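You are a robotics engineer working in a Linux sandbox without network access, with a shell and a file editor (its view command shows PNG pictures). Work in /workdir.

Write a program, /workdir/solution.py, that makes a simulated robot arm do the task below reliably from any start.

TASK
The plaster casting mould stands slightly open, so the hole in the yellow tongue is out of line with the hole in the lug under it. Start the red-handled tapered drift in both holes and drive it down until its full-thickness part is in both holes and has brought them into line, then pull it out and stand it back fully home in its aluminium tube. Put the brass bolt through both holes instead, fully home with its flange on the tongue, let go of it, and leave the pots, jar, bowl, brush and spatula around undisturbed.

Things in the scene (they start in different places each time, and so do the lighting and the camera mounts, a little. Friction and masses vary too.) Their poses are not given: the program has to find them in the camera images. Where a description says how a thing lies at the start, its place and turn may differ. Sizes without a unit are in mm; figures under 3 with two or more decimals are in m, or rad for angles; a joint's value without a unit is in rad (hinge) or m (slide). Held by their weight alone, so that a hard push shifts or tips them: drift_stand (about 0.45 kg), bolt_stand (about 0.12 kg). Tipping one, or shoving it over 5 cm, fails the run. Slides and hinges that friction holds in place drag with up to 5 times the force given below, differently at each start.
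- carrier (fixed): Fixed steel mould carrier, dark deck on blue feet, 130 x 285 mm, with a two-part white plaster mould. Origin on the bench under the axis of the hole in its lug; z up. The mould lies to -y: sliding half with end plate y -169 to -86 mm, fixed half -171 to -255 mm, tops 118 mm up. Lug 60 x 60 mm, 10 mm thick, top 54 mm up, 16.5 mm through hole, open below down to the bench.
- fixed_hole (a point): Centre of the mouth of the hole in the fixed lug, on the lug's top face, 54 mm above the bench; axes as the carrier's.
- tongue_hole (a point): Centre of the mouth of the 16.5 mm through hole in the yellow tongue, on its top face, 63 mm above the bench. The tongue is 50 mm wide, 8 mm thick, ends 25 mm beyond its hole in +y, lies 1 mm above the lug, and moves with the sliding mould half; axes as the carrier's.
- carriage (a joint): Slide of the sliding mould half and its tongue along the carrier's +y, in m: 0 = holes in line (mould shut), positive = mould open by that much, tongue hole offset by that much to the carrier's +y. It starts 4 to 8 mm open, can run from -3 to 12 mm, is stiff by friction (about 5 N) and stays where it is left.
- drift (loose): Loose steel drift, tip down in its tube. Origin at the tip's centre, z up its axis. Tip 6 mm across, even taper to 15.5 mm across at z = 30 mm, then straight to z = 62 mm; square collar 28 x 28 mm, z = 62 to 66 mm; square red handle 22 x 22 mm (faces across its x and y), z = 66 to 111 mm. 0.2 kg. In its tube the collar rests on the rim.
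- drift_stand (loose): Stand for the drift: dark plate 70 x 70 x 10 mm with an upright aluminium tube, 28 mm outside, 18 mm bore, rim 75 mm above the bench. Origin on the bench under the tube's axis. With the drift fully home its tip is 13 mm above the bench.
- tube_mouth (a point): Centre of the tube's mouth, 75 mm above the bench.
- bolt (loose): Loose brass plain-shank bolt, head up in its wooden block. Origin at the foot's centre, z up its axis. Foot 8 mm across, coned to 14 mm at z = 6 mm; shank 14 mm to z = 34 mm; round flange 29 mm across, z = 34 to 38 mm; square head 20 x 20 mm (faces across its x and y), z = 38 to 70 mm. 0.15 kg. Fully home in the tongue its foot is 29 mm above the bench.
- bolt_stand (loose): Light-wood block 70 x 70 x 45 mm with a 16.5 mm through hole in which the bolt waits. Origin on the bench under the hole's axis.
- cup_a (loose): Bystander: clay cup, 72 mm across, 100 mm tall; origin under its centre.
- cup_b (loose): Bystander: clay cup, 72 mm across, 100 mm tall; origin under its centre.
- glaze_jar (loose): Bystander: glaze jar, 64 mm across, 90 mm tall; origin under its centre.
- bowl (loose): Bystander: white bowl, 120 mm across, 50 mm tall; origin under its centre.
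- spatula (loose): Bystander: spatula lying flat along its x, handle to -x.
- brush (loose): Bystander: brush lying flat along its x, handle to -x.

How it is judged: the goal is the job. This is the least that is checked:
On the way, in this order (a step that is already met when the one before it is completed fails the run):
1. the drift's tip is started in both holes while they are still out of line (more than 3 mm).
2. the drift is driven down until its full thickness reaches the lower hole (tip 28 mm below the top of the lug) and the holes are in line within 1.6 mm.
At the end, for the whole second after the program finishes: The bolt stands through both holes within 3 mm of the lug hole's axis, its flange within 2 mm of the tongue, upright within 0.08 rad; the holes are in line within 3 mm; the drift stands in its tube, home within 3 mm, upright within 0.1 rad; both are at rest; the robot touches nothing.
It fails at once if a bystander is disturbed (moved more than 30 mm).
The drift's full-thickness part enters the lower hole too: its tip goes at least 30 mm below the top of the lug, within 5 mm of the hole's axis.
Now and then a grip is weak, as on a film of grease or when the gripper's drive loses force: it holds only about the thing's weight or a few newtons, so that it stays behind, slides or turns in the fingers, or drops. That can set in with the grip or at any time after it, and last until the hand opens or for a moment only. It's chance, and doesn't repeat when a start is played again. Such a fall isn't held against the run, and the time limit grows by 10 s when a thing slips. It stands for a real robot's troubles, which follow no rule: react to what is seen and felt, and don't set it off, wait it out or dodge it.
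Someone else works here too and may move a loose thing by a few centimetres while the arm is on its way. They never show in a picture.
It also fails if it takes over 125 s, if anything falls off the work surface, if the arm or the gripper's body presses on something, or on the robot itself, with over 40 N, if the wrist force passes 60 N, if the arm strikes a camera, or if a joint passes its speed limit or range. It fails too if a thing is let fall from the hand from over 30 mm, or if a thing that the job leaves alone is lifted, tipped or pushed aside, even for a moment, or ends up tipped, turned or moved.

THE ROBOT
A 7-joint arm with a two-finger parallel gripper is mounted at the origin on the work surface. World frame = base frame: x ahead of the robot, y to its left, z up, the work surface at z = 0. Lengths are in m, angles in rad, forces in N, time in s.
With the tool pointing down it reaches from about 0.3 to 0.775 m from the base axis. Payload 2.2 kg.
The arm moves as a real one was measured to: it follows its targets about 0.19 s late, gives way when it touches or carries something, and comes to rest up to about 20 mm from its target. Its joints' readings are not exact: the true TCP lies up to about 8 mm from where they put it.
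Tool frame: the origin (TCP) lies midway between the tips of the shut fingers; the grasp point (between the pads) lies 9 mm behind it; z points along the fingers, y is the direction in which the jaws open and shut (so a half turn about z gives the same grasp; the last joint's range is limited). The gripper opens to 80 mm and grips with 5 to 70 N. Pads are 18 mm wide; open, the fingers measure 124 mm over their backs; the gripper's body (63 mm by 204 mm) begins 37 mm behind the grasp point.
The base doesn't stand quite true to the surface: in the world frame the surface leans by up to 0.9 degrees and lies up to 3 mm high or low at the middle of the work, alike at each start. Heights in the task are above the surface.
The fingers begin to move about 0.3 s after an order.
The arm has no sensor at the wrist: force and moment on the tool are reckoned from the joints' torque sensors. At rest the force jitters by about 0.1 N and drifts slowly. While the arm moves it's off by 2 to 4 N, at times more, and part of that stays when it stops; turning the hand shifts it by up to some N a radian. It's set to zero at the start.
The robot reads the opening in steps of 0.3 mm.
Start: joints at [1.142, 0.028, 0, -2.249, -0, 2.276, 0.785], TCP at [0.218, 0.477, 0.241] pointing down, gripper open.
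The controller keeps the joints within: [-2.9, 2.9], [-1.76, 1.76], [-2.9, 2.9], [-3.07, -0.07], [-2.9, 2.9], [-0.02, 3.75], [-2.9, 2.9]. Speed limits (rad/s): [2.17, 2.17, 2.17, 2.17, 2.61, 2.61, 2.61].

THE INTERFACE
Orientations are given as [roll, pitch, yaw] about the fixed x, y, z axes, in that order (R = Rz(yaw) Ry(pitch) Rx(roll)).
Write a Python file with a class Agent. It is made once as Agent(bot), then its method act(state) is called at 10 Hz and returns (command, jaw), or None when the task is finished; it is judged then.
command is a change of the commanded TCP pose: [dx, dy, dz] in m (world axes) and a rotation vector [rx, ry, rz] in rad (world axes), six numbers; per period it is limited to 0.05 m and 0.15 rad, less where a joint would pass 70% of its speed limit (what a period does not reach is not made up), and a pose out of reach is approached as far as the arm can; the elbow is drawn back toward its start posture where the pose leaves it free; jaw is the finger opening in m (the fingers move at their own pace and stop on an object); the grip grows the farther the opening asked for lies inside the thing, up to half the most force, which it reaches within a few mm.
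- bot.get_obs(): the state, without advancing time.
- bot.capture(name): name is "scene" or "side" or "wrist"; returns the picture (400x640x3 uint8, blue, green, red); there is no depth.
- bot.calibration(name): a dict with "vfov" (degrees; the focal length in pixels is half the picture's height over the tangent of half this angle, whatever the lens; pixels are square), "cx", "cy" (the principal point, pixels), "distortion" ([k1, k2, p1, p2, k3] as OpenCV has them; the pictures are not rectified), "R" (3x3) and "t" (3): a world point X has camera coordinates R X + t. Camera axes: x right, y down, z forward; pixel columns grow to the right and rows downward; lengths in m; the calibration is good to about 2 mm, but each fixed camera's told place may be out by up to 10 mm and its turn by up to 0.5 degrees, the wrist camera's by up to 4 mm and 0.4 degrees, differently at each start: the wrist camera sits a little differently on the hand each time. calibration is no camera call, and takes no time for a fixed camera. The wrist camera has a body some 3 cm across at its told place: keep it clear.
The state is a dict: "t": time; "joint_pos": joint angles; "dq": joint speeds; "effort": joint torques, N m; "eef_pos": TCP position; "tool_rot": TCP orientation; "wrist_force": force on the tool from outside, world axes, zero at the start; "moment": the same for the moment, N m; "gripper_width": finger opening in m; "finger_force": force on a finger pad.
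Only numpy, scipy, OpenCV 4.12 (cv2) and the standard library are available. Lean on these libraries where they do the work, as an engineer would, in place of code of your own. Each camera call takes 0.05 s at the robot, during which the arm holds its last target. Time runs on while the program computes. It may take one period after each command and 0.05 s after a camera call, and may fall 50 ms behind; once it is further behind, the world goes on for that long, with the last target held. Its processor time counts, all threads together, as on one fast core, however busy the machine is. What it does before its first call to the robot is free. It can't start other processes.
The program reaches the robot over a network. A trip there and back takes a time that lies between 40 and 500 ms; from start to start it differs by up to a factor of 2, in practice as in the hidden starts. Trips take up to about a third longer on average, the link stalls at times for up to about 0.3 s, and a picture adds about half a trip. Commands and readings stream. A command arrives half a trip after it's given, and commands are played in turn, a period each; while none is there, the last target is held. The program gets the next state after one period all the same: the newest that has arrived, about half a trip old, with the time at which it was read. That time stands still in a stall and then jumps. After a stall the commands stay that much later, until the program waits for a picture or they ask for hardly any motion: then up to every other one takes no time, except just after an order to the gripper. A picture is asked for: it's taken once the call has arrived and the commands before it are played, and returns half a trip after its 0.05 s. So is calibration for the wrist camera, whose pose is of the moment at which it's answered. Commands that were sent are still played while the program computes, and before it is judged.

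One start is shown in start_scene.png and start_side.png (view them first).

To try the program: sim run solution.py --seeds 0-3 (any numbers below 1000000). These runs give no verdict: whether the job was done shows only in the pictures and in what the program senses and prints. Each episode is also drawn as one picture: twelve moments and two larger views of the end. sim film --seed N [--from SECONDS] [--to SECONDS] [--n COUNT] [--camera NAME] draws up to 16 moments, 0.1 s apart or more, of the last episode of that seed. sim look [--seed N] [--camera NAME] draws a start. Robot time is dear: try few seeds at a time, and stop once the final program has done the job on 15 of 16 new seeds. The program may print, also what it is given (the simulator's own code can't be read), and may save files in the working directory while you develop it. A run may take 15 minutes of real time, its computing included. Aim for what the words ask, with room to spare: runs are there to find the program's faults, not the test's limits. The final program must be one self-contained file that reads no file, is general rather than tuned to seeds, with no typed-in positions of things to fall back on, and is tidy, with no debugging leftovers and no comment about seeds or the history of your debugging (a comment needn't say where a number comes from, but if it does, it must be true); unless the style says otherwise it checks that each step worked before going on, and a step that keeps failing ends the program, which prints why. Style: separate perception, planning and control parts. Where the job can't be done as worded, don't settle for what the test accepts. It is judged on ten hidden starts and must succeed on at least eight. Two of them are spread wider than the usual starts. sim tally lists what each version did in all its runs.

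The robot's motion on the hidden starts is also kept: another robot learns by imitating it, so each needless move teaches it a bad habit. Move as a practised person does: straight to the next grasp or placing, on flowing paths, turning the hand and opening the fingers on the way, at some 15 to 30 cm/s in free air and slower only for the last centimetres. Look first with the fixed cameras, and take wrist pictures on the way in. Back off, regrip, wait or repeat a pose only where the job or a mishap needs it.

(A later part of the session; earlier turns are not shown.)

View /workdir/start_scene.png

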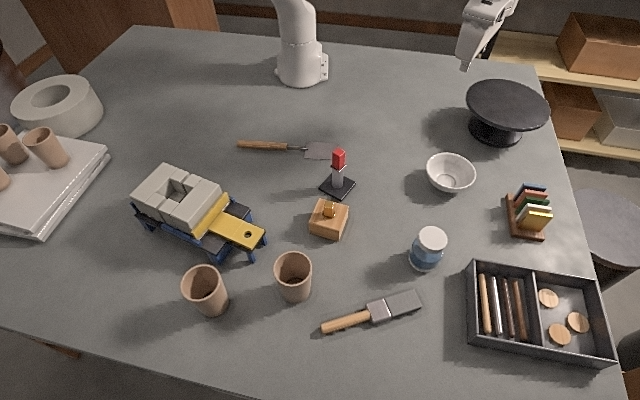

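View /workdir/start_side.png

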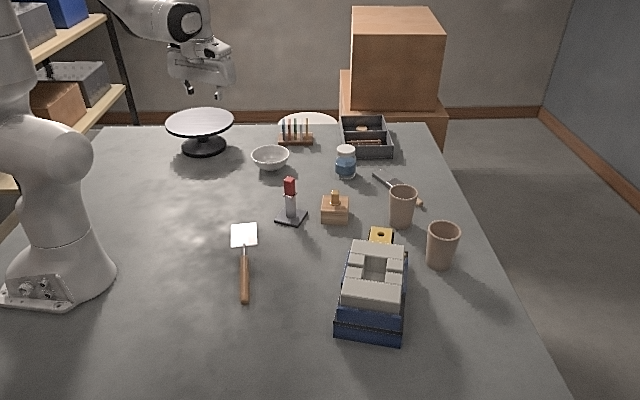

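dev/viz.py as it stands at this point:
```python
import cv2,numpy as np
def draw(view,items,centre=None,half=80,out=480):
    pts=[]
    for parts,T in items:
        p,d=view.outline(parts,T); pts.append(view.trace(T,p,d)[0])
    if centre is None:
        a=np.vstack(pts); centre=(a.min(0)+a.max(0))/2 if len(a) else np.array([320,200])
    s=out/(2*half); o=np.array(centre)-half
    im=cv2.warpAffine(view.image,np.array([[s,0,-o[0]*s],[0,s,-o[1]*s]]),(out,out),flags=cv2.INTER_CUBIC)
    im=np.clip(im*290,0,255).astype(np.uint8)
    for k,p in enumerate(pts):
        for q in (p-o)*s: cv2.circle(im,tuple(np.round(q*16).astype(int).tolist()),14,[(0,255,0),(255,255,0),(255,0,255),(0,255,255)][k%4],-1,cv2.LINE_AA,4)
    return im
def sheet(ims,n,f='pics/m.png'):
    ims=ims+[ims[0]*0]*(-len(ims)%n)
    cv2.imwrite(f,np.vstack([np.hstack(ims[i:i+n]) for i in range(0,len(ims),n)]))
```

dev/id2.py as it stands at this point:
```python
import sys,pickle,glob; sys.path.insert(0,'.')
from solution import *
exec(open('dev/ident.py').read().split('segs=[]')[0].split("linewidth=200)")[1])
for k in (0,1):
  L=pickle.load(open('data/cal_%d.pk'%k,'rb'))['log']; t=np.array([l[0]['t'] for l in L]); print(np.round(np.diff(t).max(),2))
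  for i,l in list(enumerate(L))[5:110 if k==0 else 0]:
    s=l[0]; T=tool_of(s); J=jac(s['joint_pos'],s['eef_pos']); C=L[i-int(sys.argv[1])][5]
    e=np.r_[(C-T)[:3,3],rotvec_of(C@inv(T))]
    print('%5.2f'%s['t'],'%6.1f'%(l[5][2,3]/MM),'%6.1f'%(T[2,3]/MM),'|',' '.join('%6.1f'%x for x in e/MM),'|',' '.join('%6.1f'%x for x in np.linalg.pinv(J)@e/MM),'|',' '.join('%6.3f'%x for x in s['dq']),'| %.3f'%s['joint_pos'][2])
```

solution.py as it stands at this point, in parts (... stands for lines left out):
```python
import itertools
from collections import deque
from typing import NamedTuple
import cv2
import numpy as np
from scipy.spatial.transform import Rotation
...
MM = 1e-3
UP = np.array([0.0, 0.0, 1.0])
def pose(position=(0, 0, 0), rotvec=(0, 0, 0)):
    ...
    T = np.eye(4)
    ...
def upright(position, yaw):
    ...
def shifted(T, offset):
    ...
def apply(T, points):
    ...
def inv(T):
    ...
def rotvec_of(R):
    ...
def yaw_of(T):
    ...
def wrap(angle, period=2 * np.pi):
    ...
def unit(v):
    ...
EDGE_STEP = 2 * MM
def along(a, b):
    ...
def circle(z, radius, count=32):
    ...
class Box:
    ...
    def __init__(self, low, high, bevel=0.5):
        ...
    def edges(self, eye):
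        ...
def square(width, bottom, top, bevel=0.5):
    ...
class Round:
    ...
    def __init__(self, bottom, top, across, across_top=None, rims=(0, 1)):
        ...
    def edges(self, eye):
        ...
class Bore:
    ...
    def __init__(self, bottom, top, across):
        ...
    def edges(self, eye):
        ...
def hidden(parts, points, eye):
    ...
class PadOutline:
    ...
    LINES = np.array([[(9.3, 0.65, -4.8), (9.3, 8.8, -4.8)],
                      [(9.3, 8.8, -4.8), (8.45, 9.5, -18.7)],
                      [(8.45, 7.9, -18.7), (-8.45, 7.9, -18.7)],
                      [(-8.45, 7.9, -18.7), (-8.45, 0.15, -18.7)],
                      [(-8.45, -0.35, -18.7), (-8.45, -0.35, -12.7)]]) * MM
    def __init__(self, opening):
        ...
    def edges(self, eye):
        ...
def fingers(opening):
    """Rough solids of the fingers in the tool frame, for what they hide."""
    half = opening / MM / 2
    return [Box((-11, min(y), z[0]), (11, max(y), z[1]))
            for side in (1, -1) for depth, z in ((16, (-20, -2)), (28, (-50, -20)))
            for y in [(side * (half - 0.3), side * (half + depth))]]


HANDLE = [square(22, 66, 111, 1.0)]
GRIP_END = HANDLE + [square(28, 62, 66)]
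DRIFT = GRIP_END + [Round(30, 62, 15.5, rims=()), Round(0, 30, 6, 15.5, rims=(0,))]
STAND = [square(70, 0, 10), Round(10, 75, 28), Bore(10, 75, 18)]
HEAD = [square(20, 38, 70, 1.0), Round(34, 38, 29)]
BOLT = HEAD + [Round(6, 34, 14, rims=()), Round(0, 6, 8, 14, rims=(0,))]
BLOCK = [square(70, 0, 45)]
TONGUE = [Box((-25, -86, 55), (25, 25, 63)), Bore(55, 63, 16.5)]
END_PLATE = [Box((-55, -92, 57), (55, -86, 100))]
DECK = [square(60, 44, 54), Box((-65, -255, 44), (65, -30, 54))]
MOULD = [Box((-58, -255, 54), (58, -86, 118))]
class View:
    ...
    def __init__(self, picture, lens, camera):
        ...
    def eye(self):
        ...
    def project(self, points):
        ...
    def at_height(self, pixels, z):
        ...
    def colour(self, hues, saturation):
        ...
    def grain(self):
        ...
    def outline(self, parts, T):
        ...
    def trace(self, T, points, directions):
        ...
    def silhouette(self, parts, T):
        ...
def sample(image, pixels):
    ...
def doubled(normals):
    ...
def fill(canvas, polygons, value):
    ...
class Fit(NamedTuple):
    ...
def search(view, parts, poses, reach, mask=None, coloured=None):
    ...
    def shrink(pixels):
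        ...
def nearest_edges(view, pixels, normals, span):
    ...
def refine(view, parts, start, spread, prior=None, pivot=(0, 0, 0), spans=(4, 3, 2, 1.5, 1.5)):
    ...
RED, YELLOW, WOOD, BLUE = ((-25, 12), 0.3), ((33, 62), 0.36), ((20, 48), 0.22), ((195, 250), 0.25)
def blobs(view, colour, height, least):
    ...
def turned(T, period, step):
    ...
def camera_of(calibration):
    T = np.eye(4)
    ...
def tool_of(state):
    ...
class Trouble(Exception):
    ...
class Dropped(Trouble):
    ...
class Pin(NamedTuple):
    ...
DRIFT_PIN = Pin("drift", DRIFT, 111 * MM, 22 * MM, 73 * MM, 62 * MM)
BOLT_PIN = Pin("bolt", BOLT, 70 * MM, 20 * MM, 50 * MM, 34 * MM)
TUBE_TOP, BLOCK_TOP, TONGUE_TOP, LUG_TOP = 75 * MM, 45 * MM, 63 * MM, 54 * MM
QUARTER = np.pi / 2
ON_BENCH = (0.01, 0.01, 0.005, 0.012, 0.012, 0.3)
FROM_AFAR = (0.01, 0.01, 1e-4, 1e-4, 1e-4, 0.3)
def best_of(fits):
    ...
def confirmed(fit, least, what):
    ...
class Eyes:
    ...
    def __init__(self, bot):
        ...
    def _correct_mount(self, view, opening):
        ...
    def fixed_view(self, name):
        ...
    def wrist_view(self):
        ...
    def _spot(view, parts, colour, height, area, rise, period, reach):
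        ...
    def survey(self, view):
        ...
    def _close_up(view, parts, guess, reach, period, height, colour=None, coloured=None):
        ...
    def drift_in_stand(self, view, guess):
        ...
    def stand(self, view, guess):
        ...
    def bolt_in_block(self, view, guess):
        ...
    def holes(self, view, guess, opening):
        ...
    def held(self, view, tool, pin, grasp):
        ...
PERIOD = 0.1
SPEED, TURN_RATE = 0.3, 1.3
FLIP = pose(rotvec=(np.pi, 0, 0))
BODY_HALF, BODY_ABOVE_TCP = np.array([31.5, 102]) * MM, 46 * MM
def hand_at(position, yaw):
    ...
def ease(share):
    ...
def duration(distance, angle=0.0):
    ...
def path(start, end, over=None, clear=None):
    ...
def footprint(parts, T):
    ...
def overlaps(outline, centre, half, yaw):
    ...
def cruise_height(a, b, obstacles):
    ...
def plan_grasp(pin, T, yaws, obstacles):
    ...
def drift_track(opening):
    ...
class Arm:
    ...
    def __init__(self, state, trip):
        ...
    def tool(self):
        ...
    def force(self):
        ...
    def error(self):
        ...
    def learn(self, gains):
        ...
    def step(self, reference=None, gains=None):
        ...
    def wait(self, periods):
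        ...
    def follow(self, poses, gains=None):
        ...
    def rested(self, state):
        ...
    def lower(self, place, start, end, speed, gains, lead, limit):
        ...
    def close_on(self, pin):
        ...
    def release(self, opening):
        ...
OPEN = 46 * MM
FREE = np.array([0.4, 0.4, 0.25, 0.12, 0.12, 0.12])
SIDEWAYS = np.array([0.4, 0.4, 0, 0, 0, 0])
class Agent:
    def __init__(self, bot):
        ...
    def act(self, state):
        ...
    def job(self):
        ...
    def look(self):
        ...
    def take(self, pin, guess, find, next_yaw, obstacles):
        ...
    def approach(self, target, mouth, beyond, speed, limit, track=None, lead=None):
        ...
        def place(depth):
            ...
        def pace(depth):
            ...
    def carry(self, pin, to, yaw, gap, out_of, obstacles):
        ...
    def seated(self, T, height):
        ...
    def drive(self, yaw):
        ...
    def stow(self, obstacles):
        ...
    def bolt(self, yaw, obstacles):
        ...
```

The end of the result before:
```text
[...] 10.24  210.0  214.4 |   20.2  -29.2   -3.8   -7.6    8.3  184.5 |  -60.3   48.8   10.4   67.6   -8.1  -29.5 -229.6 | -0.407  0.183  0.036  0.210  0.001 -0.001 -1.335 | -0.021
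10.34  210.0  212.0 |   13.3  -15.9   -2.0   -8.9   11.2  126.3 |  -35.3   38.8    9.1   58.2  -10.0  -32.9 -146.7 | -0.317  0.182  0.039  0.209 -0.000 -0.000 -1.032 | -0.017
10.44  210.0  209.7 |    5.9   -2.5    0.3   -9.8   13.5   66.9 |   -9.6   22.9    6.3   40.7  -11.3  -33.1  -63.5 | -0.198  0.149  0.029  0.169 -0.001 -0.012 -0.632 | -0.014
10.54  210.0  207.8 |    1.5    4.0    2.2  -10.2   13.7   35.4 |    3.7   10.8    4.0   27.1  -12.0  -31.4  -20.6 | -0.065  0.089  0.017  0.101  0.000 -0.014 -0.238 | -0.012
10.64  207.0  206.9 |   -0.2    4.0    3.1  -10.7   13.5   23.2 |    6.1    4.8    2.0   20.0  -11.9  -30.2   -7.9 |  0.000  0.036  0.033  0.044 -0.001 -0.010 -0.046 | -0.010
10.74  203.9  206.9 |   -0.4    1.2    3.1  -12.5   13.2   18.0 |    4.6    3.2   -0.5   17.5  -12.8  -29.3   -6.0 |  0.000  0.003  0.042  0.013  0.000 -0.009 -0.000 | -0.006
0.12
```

```bash
cd /workdir; cat > dev/fsim.py <<'E'
import sys,pickle,glob; sys.path.insert(0,'.')
from solution import *
from scipy.optimize import least_squares
np.set_printoptions(precision=3,suppress=True,linewidth=200)
LK=((0,.333,0),(0,0,-1),(0,.316,1),(.0825,0,1),(-.0825,.384,-1),(0,0,1),(.088,0,1))
PRE=[pose((a,0,0),(al*np.pi/2,0,0))@pose((0,0,d)) for a,d,al in LK]; TIP=upright((0,0,.219),-np.pi/4)
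def kin(q):
    T=np.eye(4);F=[]
    for P,x in zip(PRE,q):
        c,s=np.cos(x),np.sin(x);T=T@P@np.array([[c,-s,0,0],[s,c,0,0],[0,0,1,0],[0,0,0,1]]);F.append(T)
    F=np.array(F);T=T@TIP
    return T,np.vstack([np.cross(F[:,:3,2],T[:3,3]-F[:,:3,3]).T,F[:,:3,2].T])
Q0=np.array([1.142,0.028,0,-2.249,0,2.276,0.785])
def ik(q,T,k=.08):
    J=kin(q)[1]; q=q+(np.eye(7)-np.linalg.pinv(J)@J)[:,2]*-k*q[2]
    for _ in range(3):
        C,J=kin(q); q=q+np.linalg.pinv(J)@np.r_[(T-C)[:3,3],rotvec_of(T@inv(C))]
    return q
def mats(p,J):
    Jt=J.T[None]; r=lambda a,b:np.repeat(np.c_[a,b],3,1)[:,None]; I=np.eye(7)
    return Jt*r(p[:,0],p[:,1])@J+p[:,2:9,None]*I, Jt*r(p[:,9],p[:,10])@J+p[:,11:18,None]*I, Jt*r(p[:,25],0*p[:,25])@J+p[:,26:33,None]*I
def advance(q,v,qc,K,D,M,f,g,dt):
    b=(M@v[...,None])[...,0]+dt*((K@(qc-q)[...,None])[...,0]+g); A=M+dt*D+dt*dt*K; w=v
    for _ in range(4):
        w=np.linalg.solve(A+(dt*f/np.sqrt(w*w+.002**2)if _ else dt*f/np.sqrt(w*w+.02**2))[...,None]*np.eye(7),b[...,None])[...,0]
    return q+dt*w,w
if __name__=='__main__':
    runs=[]
    for k in (0,1):
        L=pickle.load(open('data/cal_%d.pk'%k,'rb'))['log']; t=np.array([l[0]['t'] for l in L]); q=np.array([l[0]['joint_pos'] for l in L])
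        T0=tool_of(L[0][0]); N=kin(Q0)[0]; qc=[Q0]
        for l in L:
            T=l[5]@inv(T0)@N; T[:3,3]=l[5][:3,3]-T0[:3,3]+N[:3,3]; qc.append(ik(qc[-1],T))
        runs.append((t,q,np.array(qc),np.array([kin(x)[1] for x in q])))
    print('q3',runs[0][1][20:100:10,2],runs[0][2][16:96:10,2]); print('seed diff',np.abs(runs[0][1][60:280:20]-runs[1][1][60:280:20]).max(0))
    x0=np.log(np.r_[600,15,[40,50,40,25,30,50,10],37,2,[4,8,5,5,3,4,1],[.7,1,.5,.8,.45,1.2,.4],3,[.5,.8,.3,.2,.05,.05,.02]])
    def sim(X):
        p=np.exp(X[:,:33]); out=[]; dt=.02
        for k,(t,qm,qc,Js) in enumerate(runs):
            q=np.tile(qm[0],(len(X),1)); v=q*0; Q=[q]; ts=np.arange(0,t[-1]+.05,dt)
            for n,tt in enumerate(ts[1:]):
                i=min(np.searchsorted(t,tt),len(t)-1)
                if n%5==0: K,D,M=mats(p,Js[i])
                u=np.clip((tt-X[:,41+k])/.1,0,len(qc)-1.001); j=u.astype(int); c=qc[j]+(qc[j+1]-qc[j])*(u-j)[:,None]
                q,v=advance(q,v,c,K,D,M,p[:,18:25],X[:,33:40]+X[:,40:41]*Js[i][2],dt); Q.append(q)
            Q=np.array(Q); u=t/dt; j=u.astype(int); e=Q[j]+(Q[j+1]-Q[j])*(u-j)[:,None,None]-qm[:,None]
            out.append(np.einsum('tij,tbj->bti',Js,e))
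        return np.concatenate(out,1)
    sc=np.repeat([.0005,.003],3)
    R=lambda X:np.c_[(sim(X)/sc).reshape(len(X),-1),(X[:,:33]-x0)*np.r_[30,np.full(32,2)],X[:,33:40]*5,X[:,40]]
    def jac(x):
        r=R(np.vstack([x,x+np.eye(len(x))*3e-3])); return (r[1:]-r[0]).T/3e-3
    o=least_squares(lambda x:R(x[None])[0],np.r_[x0,np.zeros(7),-2,.2,.2],jac,loss='soft_l1',max_nfev=40);x=o.x;p=np.exp(x[:33]); np.save('data/fit.npy',x)
    print('K',p[:9],'\nD',p[9:18],'\nf',p[18:25],'\nM',p[25:],'\ng',x[33:41],'delay',x[41:]); e=sim(x[None])[0]/MM; print(np.sqrt((e**2).mean(0)),np.median(abs(e),0))
E
time python3 dev/fsim.py
```

```text
q3 [-0.219 -0.176 -0.12  -0.082 -0.061 -0.048 -0.036 -0.031] [-0.218 -0.156 -0.104 -0.071 -0.052 -0.038 -0.024 -0.019]
seed diff [0.024 0.013 0.001 0.004 0.001 0.015 0.078]
K [524.428   5.541  52.272  74.571  20.388  17.896 140.992 113.228   4.073] 
D [46.36   1.007  7.359 12.604  2.456  5.892  3.05   9.146  0.052] 
f [1.148 1.914 0.313 1.029 3.012 3.475 0.289] 
M [6.706 0.457 2.035 0.177 0.023 0.049 0.693 0.035] 
g [-0.054  1.93   0.083  0.414  0.57   1.067 -0.041 -2.263] delay [0.239 0.212]
[0.437 0.524 0.362 1.298 2.099 3.297] [0.254 0.278 0.221 0.748 1.102 2.282]

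real	0m22.533s
user	0m31.705s
sys	0m0.099s
```

```bash
cd /workdir; cp data/fit.npy data/fit_full.npy; sed -e 's/np.r_\[600,15,\[40,50,40,25,30,50,10\],37,2,\[4,8,5,5,3,4,1\]/np.r_[1e-3,1e-3,[250,250,250,150,60,80,20],1e-3,1e-3,[30,30,30,20,7,9,2]/' -e 's/np.r_\[30,np.full(32,2)\]/np.r_[30,30,np.full(31,3)]/' -e 's#data/fit.npy#data/fit_diag.npy#' dev/fsim.py > dev/fsim_d.py; python3 dev/fsim_d.py
sed -e 's/np.r_\[600,15,\[40,50,40,25,30,50,10\],37,2,\[4,8,5,5,3,4,1\]/np.r_[400,15,[40,30,50,25,35,25,10],37,2,[4,6,5,5,3,2,1]/' -e 's/np.r_\[30,np.full(32,2)\]/np.r_[3,np.full(17,25),np.full(15,2)]/' -e 's#data/fit.npy#data/fit_droid.npy#' dev/fsim.py > dev/fsim_e.py; python3 dev/fsim_e.py
```

```text
q3 [-0.219 -0.176 -0.12  -0.082 -0.061 -0.048 -0.036 -0.031] [-0.218 -0.156 -0.104 -0.071 -0.052 -0.038 -0.024 -0.019]
seed diff [0.024 0.013 0.001 0.004 0.001 0.015 0.078]
K [  0.001   0.001 132.262  60.486 182.585 165.65   54.212  48.215  22.439] 
D [ 0.001  0.001  7.894  9.05  11.229 23.585  7.251  7.68   1.408] 
f [0.162 0.111 0.602 0.752 1.054 0.841 0.65 ] 
M [0.323 0.899 0.53  0.304 0.415 0.042 0.355 0.015] 
g [ 0.888  1.644 -1.307  1.176  0.14   0.196 -0.267  0.978] delay [0.278 0.251]
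[2.196 0.565 2.054 3.129 3.592 5.133] [0.585 0.242 1.116 1.89  2.036 2.465]
q3 [-0.219 -0.176 -0.12  -0.082 -0.061 -0.048 -0.036 -0.031] [-0.218 -0.156 -0.104 -0.071 -0.052 -0.038 -0.024 -0.019]
seed diff [0.024 0.013 0.001 0.004 0.001 0.015 0.078]
K [398.374   6.494  38.326  54.089  37.227  15.497  58.029  68.765  10.019] 
D [36.055  1.183  5.307  9.497  4.739  5.012  3.003  5.534  0.692] 
f [0.816 1.446 0.45  0.789 1.201 2.173 0.476] 
M [5.535 0.268 1.545 0.219 0.033 0.043 0.433 0.07 ] 
g [ 0.009  1.409 -0.06   0.342  0.262  0.686 -0.121 -1.757] delay [0.233 0.207]
[0.449 0.563 0.377 1.362 2.183 3.652] [0.255 0.295 0.24  0.929 1.12  2.413]
```

```bash
cd /workdir; cat > dev/t4.py <<'E'
import sys,pickle; sys.path.insert(0,'.')
from solution import *; from viz import *
np.set_printoptions(precision=3,suppress=True,linewidth=200)
d=pickle.load(open('data/r_000.pk','rb')); ims=[]
for k,pin in ((3,DRIFT_PIN),(5,DRIFT_PIN),(7,BOLT_PIN)):
    p=d['pics'][k]; T=tool_of(p['st'])
    v=View(p['im'],d['cal']['wrist'],T@d['mount']); v.blockers=[(fingers(p['st']['gripper_width']),T)]
    g=p['grasp']; prior=T@g
    for sp in (.03,.003):
      for dx,dz in ((0,0),(-1,-2),(1,2),(-1,2),(1,-2)):
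        st=search(v,pin.parts,[prior@pose((dx*MM,0,dz*MM))],2*MM).pose
        f=refine(v,pin.parts,st,(.003,.0007,.003,.006,sp,.01),prior=prior,pivot=UP*pin.grip); G=inv(T)@f.pose
        print(k,sp,'%.2f'%f.support,G[:3,3]/MM,rotvec_of(G@FLIP),'prior',g[:3,3]/MM)
      ims.append(draw(v,[(pin.parts,f.pose)],(345,300),100,700))
sheet(ims[::2]+ims[1::2],3)
E
python3 dev/t4.py
```

View /workdir/pics/m.png

```text
3 0.03 0.65 [ 1.973  0.929 71.462] [-0.009  0.047 -0.003] prior [-0.586  0.    71.932]
3 0.03 0.62 [ 0.349  1.613 70.415] [-0.005  0.015  0.001] prior [-0.586  0.    71.932]
3 0.03 0.60 [ 0.993  1.56  68.491] [-0.013  0.006 -0.003] prior [-0.586  0.    71.932]
3 0.03 0.66 [ 0.316  1.597 69.7  ] [-0.013 -0.003 -0.002] prior [-0.586  0.    71.932]
3 0.03 0.60 [ 0.338  1.62  70.371] [-0.005  0.014  0.001] prior [-0.586  0.    71.932]
3 0.003 0.51 [ 0.057  1.04  69.167] [-0.007 -0.    -0.001] prior [-0.586  0.    71.932]
3 0.003 0.47 [ 0.172  0.754 69.016] [-0.004 -0.    -0.   ] prior [-0.586  0.    71.932]
3 0.003 0.60 [ 0.886  1.487 68.033] [-0.012  0.    -0.003] prior [-0.586  0.    71.932]
3 0.003 0.66 [ 0.41   1.58  69.854] [-0.013 -0.    -0.002] prior [-0.586  0.    71.932]
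3 0.003 0.54 [-1.375  1.249 71.279] [-0.003 -0.     0.002] prior [-0.586  0.    71.932]
5 0.03 0.78 [ 2.712  0.902 71.049] [-0.009  0.054 -0.003] prior [ 1.973  0.929 71.462]
5 0.03 0.66 [-0.749  2.031 73.977] [-0.013  0.034 -0.003] prior [ 1.973  0.929 71.462]
5 0.03 0.71 [ 1.223  1.746 69.944] [-0.017  0.047 -0.005] prior [ 1.973  0.929 71.462]
5 0.03 0.66 [ 1.446  1.822 69.111] [-0.011  0.065 -0.003] prior [ 1.973  0.929 71.462]
5 0.03 0.68 [-0.763  2.033 74.05 ] [-0.013  0.035 -0.003] prior [ 1.973  0.929 71.462]
5 0.003 0.78 [ 2.161  1.095 71.199] [-0.011  0.047 -0.003] prior [ 1.973  0.929 71.462]
5 0.003 0.62 [-0.604  2.038 73.99 ] [-0.013  0.047 -0.   ] prior [ 1.973  0.929 71.462]
5 0.003 0.69 [ 1.273  1.719 69.905] [-0.016  0.047 -0.005] prior [ 1.973  0.929 71.462]
5 0.003 0.65 [ 2.059  1.78  66.433] [-0.014  0.048 -0.005] prior [ 1.973  0.929 71.462]
5 0.003 0.64 [-0.597  2.032 73.985] [-0.013  0.047  0.   ] prior [ 1.973  0.929 71.462]
7 0.03 0.42 [ 0.899  0.037 51.488] [ 0.     0.006 -0.002] prior [ 0.892  0.    50.328]
7 0.03 0.72 [-0.985 -0.025 53.238] [-0.002  0.007  0.001] prior [ 0.892  0.    50.328]
7 0.03 0.71 [-0.49  -0.044 52.572] [ 0.     0.026 -0.001] prior [ 0.892  0.    50.328]
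7 0.03 0.71 [-0.494 -0.043 52.576] [ 0.     0.026 -0.001] prior [ 0.892  0.    50.328]
7 0.03 0.71 [-0.953 -0.03  53.197] [-0.002  0.007  0.001] prior [ 0.892  0.    50.328]
7 0.003 0.59 [-0.658 -0.001 52.564] [ 0.001  0.    -0.001] prior [ 0.892  0.    50.328]
7 0.003 0.62 [-1.806  0.065 53.541] [-0.002 -0.    -0.001] prior [ 0.892  0.    50.328]
7 0.003 0.63 [-0.624 -0.245 50.585] [ 0.002  0.    -0.   ] prior [ 0.892  0.    50.328]
7 0.003 0.61 [ 1.05  -0.819 48.904] [ 0.002  0.    -0.002] prior [ 0.892  0.    50.328]
7 0.003 0.66 [-0.887 -0.115 52.781] [0.001 0.001 0.   ] prior [ 0.892  0.    50.328]
```

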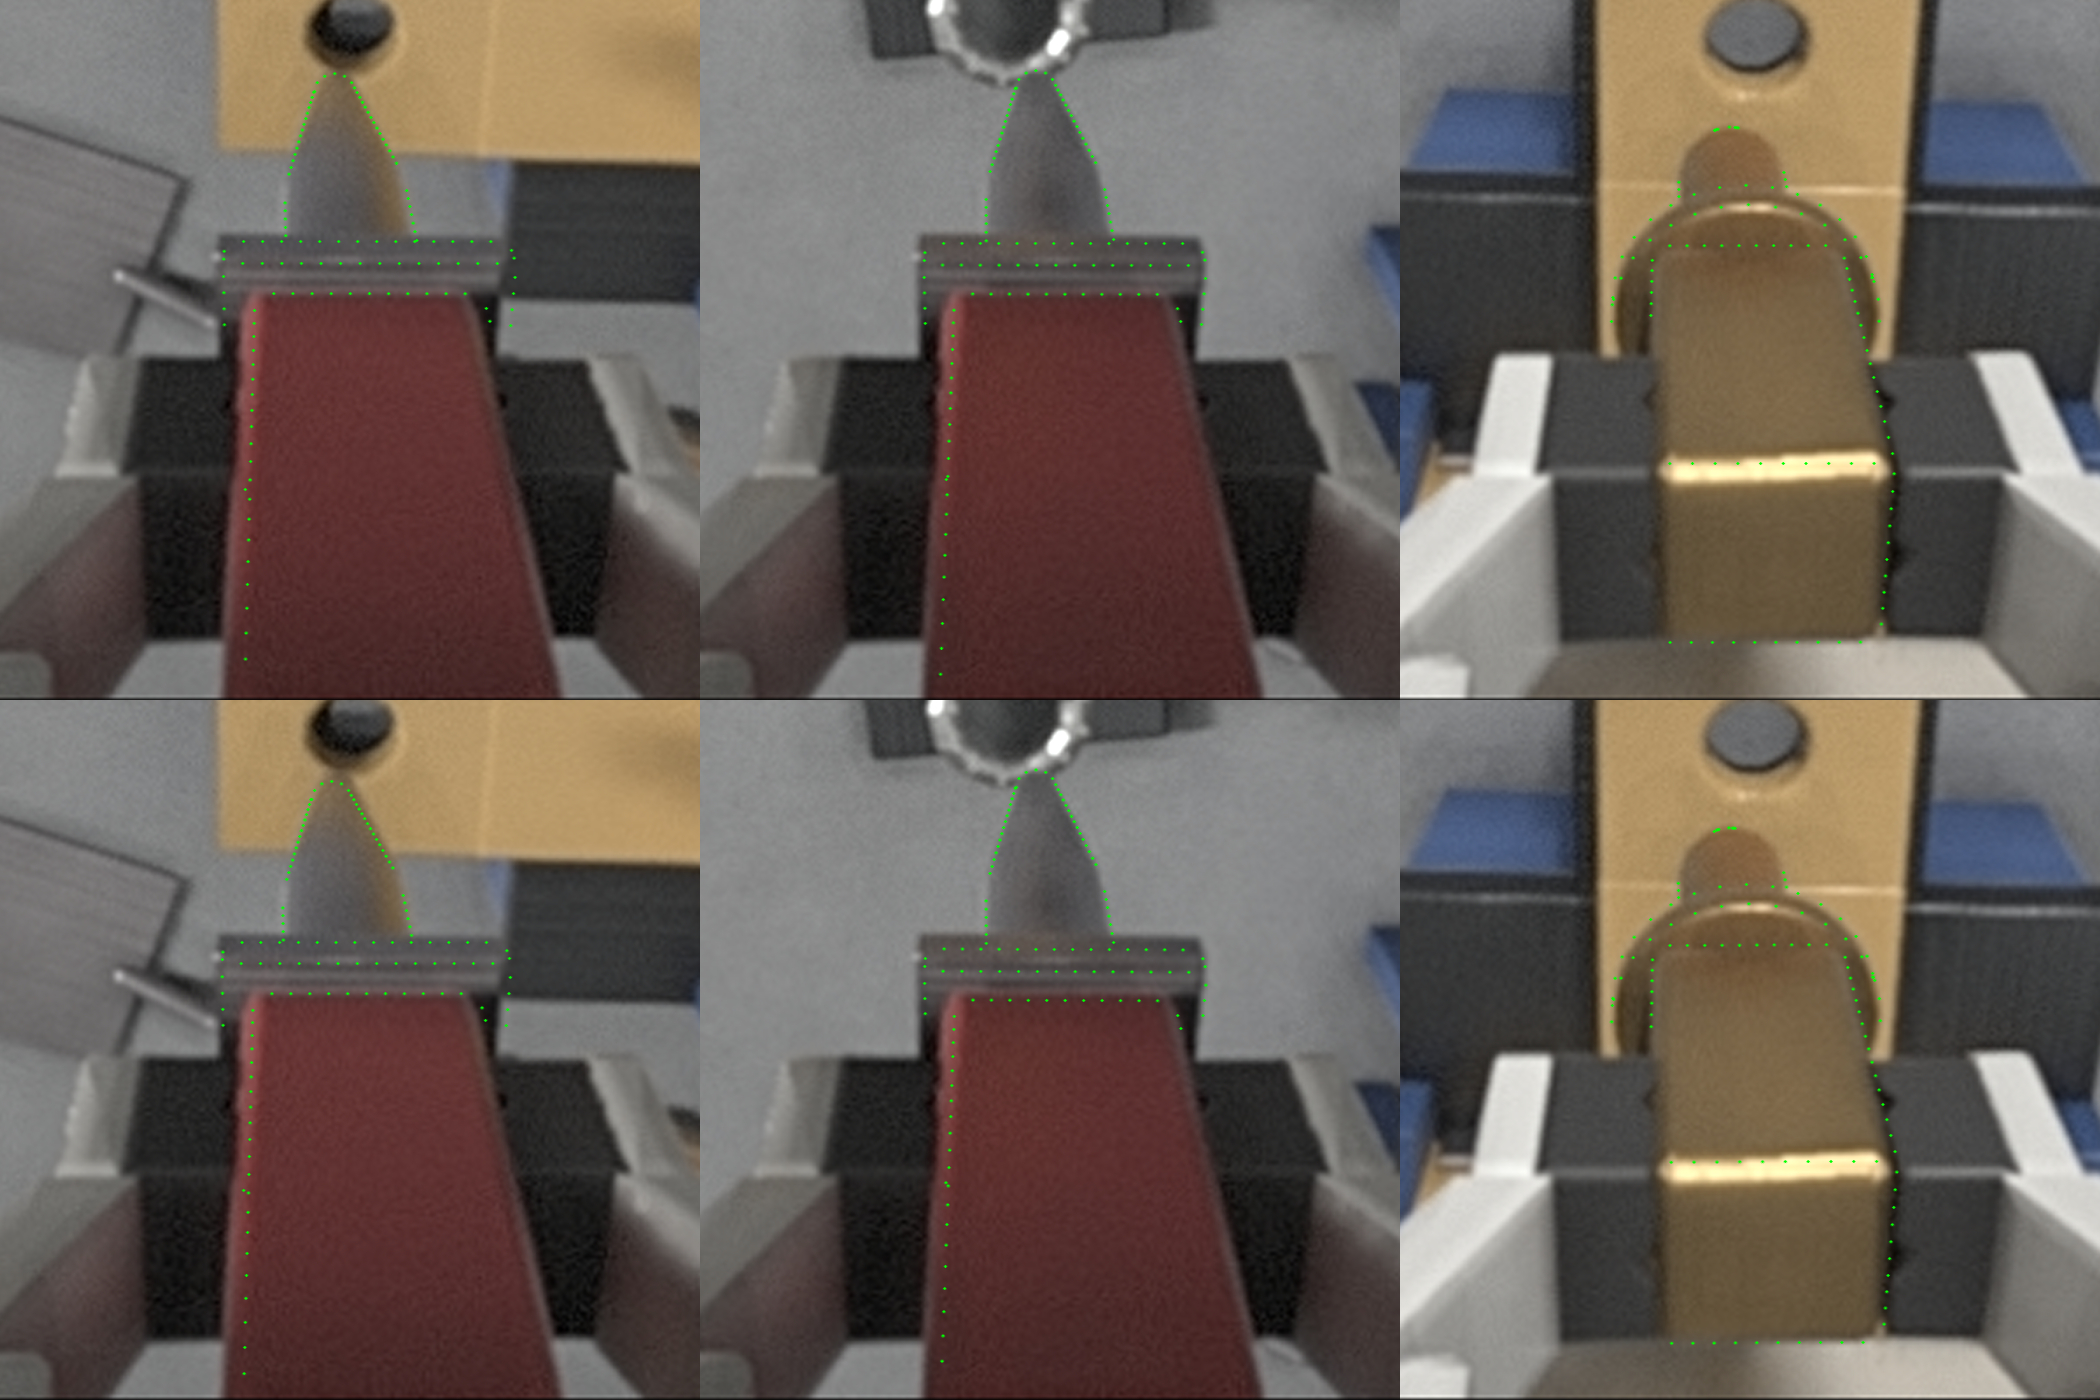

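```bash
cd /workdir; python3 - <<'E'
s=open('dev/perc.py').read()
a=s.index("    return [Box((-11, min(y)"); b=s.index("HANDLE = [square")
s=s[:a]+'''    return [Box((-x, min(y), z[0]), (x, max(y), z[1]))
            for x, span, z in ((9, (0.5, 15), (-19, -2)), (11, (8, 28), (-50, -19)))
            for y in (half + np.array(span), -half - np.array(span))]


'''+s[b:]
open('dev/perc.py','w').write(s)
E
cat dev/perc.py dev/rest.py > solution.py; sed -i 's/prior=T@g/g=pose((-.0006,0,.0719))@FLIP if k==5 else g; prior=T@g/' dev/t4.py; python3 dev/t4.py
```

View /workdir/pics/m.png

```text
3 0.03 0.61 [ 1.021  1.547 68.461] [-0.013  0.006 -0.003] prior [-0.586  0.    71.932]
3 0.03 0.67 [ 2.394  0.793 71.519] [-0.007  0.053 -0.002] prior [-0.586  0.    71.932]
3 0.03 0.61 [ 1.047  1.544 68.357] [-0.013  0.006 -0.003] prior [-0.586  0.    71.932]
3 0.03 0.65 [ 0.382  1.565 69.574] [-0.013 -0.003 -0.002] prior [-0.586  0.    71.932]
3 0.03 0.63 [ 0.572  1.426 72.741] [-0.012  0.04  -0.002] prior [-0.586  0.    71.932]
3 0.003 0.59 [ 0.818  1.473 68.126] [-0.012  0.    -0.003] prior [-0.586  0.    71.932]
3 0.003 0.68 [-1.995  1.325 72.145] [-0.014 -0.    -0.004] prior [-0.586  0.    71.932]
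3 0.003 0.59 [ 0.881  1.483 68.033] [-0.012  0.    -0.003] prior [-0.586  0.    71.932]
3 0.003 0.66 [ 0.58   1.519 69.61 ] [-0.013 -0.    -0.002] prior [-0.586  0.    71.932]
3 0.003 0.70 [-2.171  1.103 72.395] [-0.01  -0.    -0.003] prior [-0.586  0.    71.932]
5 0.03 0.74 [ 2.154  1.017 71.349] [-0.01   0.049 -0.002] prior [-0.6  0.  71.9]
5 0.03 0.73 [ 2.09   1.037 71.382] [-0.01   0.048 -0.002] prior [-0.6  0.  71.9]
5 0.03 0.75 [ 2.255  0.981 71.329] [-0.009  0.05  -0.002] prior [-0.6  0.  71.9]
5 0.03 0.65 [ 1.565  0.93  71.083] [-0.007  0.027  0.   ] prior [-0.6  0.  71.9]
5 0.03 0.73 [ 2.034  1.06  71.421] [-0.01   0.048 -0.002] prior [-0.6  0.  71.9]
5 0.003 0.72 [-1.65   1.59  71.659] [-0.017 -0.    -0.004] prior [-0.6  0.  71.9]
5 0.003 0.72 [-1.653  1.589 71.664] [-0.017 -0.    -0.004] prior [-0.6  0.  71.9]
5 0.003 0.60 [ 0.699  1.566 68.285] [-0.013  0.    -0.003] prior [-0.6  0.  71.9]
5 0.003 0.64 [ 0.543  1.329 69.784] [-0.012  0.001 -0.001] prior [-0.6  0.  71.9]
5 0.003 0.77 [-1.291  1.765 72.463] [-0.02   0.    -0.005] prior [-0.6  0.  71.9]
7 0.03 0.42 [ 0.785  0.039 51.565] [ 0.001  0.005 -0.003] prior [ 0.892  0.    50.328]
7 0.03 0.70 [-1.052  0.016 53.339] [-0.002  0.008  0.001] prior [ 0.892  0.    50.328]
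7 0.03 0.69 [-0.52  -0.035 52.627] [ 0.     0.026 -0.002] prior [ 0.892  0.    50.328]
7 0.03 0.72 [-0.146 -0.099 51.769] [ 0.003  0.021 -0.001] prior [ 0.892  0.    50.328]
7 0.03 0.68 [-0.929 -0.03  53.128] [0.    0.006 0.   ] prior [ 0.892  0.    50.328]
7 0.003 0.57 [-0.67   0.003 52.577] [ 0.001  0.    -0.001] prior [ 0.892  0.    50.328]
7 0.003 0.64 [-1.81   0.062 53.548] [-0.001 -0.    -0.001] prior [ 0.892  0.    50.328]
7 0.003 0.52 [ 1.259 -0.855 48.6  ] [-0.     0.    -0.002] prior [ 0.892  0.    50.328]
7 0.003 0.61 [-0.659 -0.01  50.812] [ 0.001  0.    -0.001] prior [ 0.892  0.    50.328]
7 0.003 0.67 [-0.869 -0.066 52.774] [0.001 0.001 0.   ] prior [ 0.892  0.    50.328]
```

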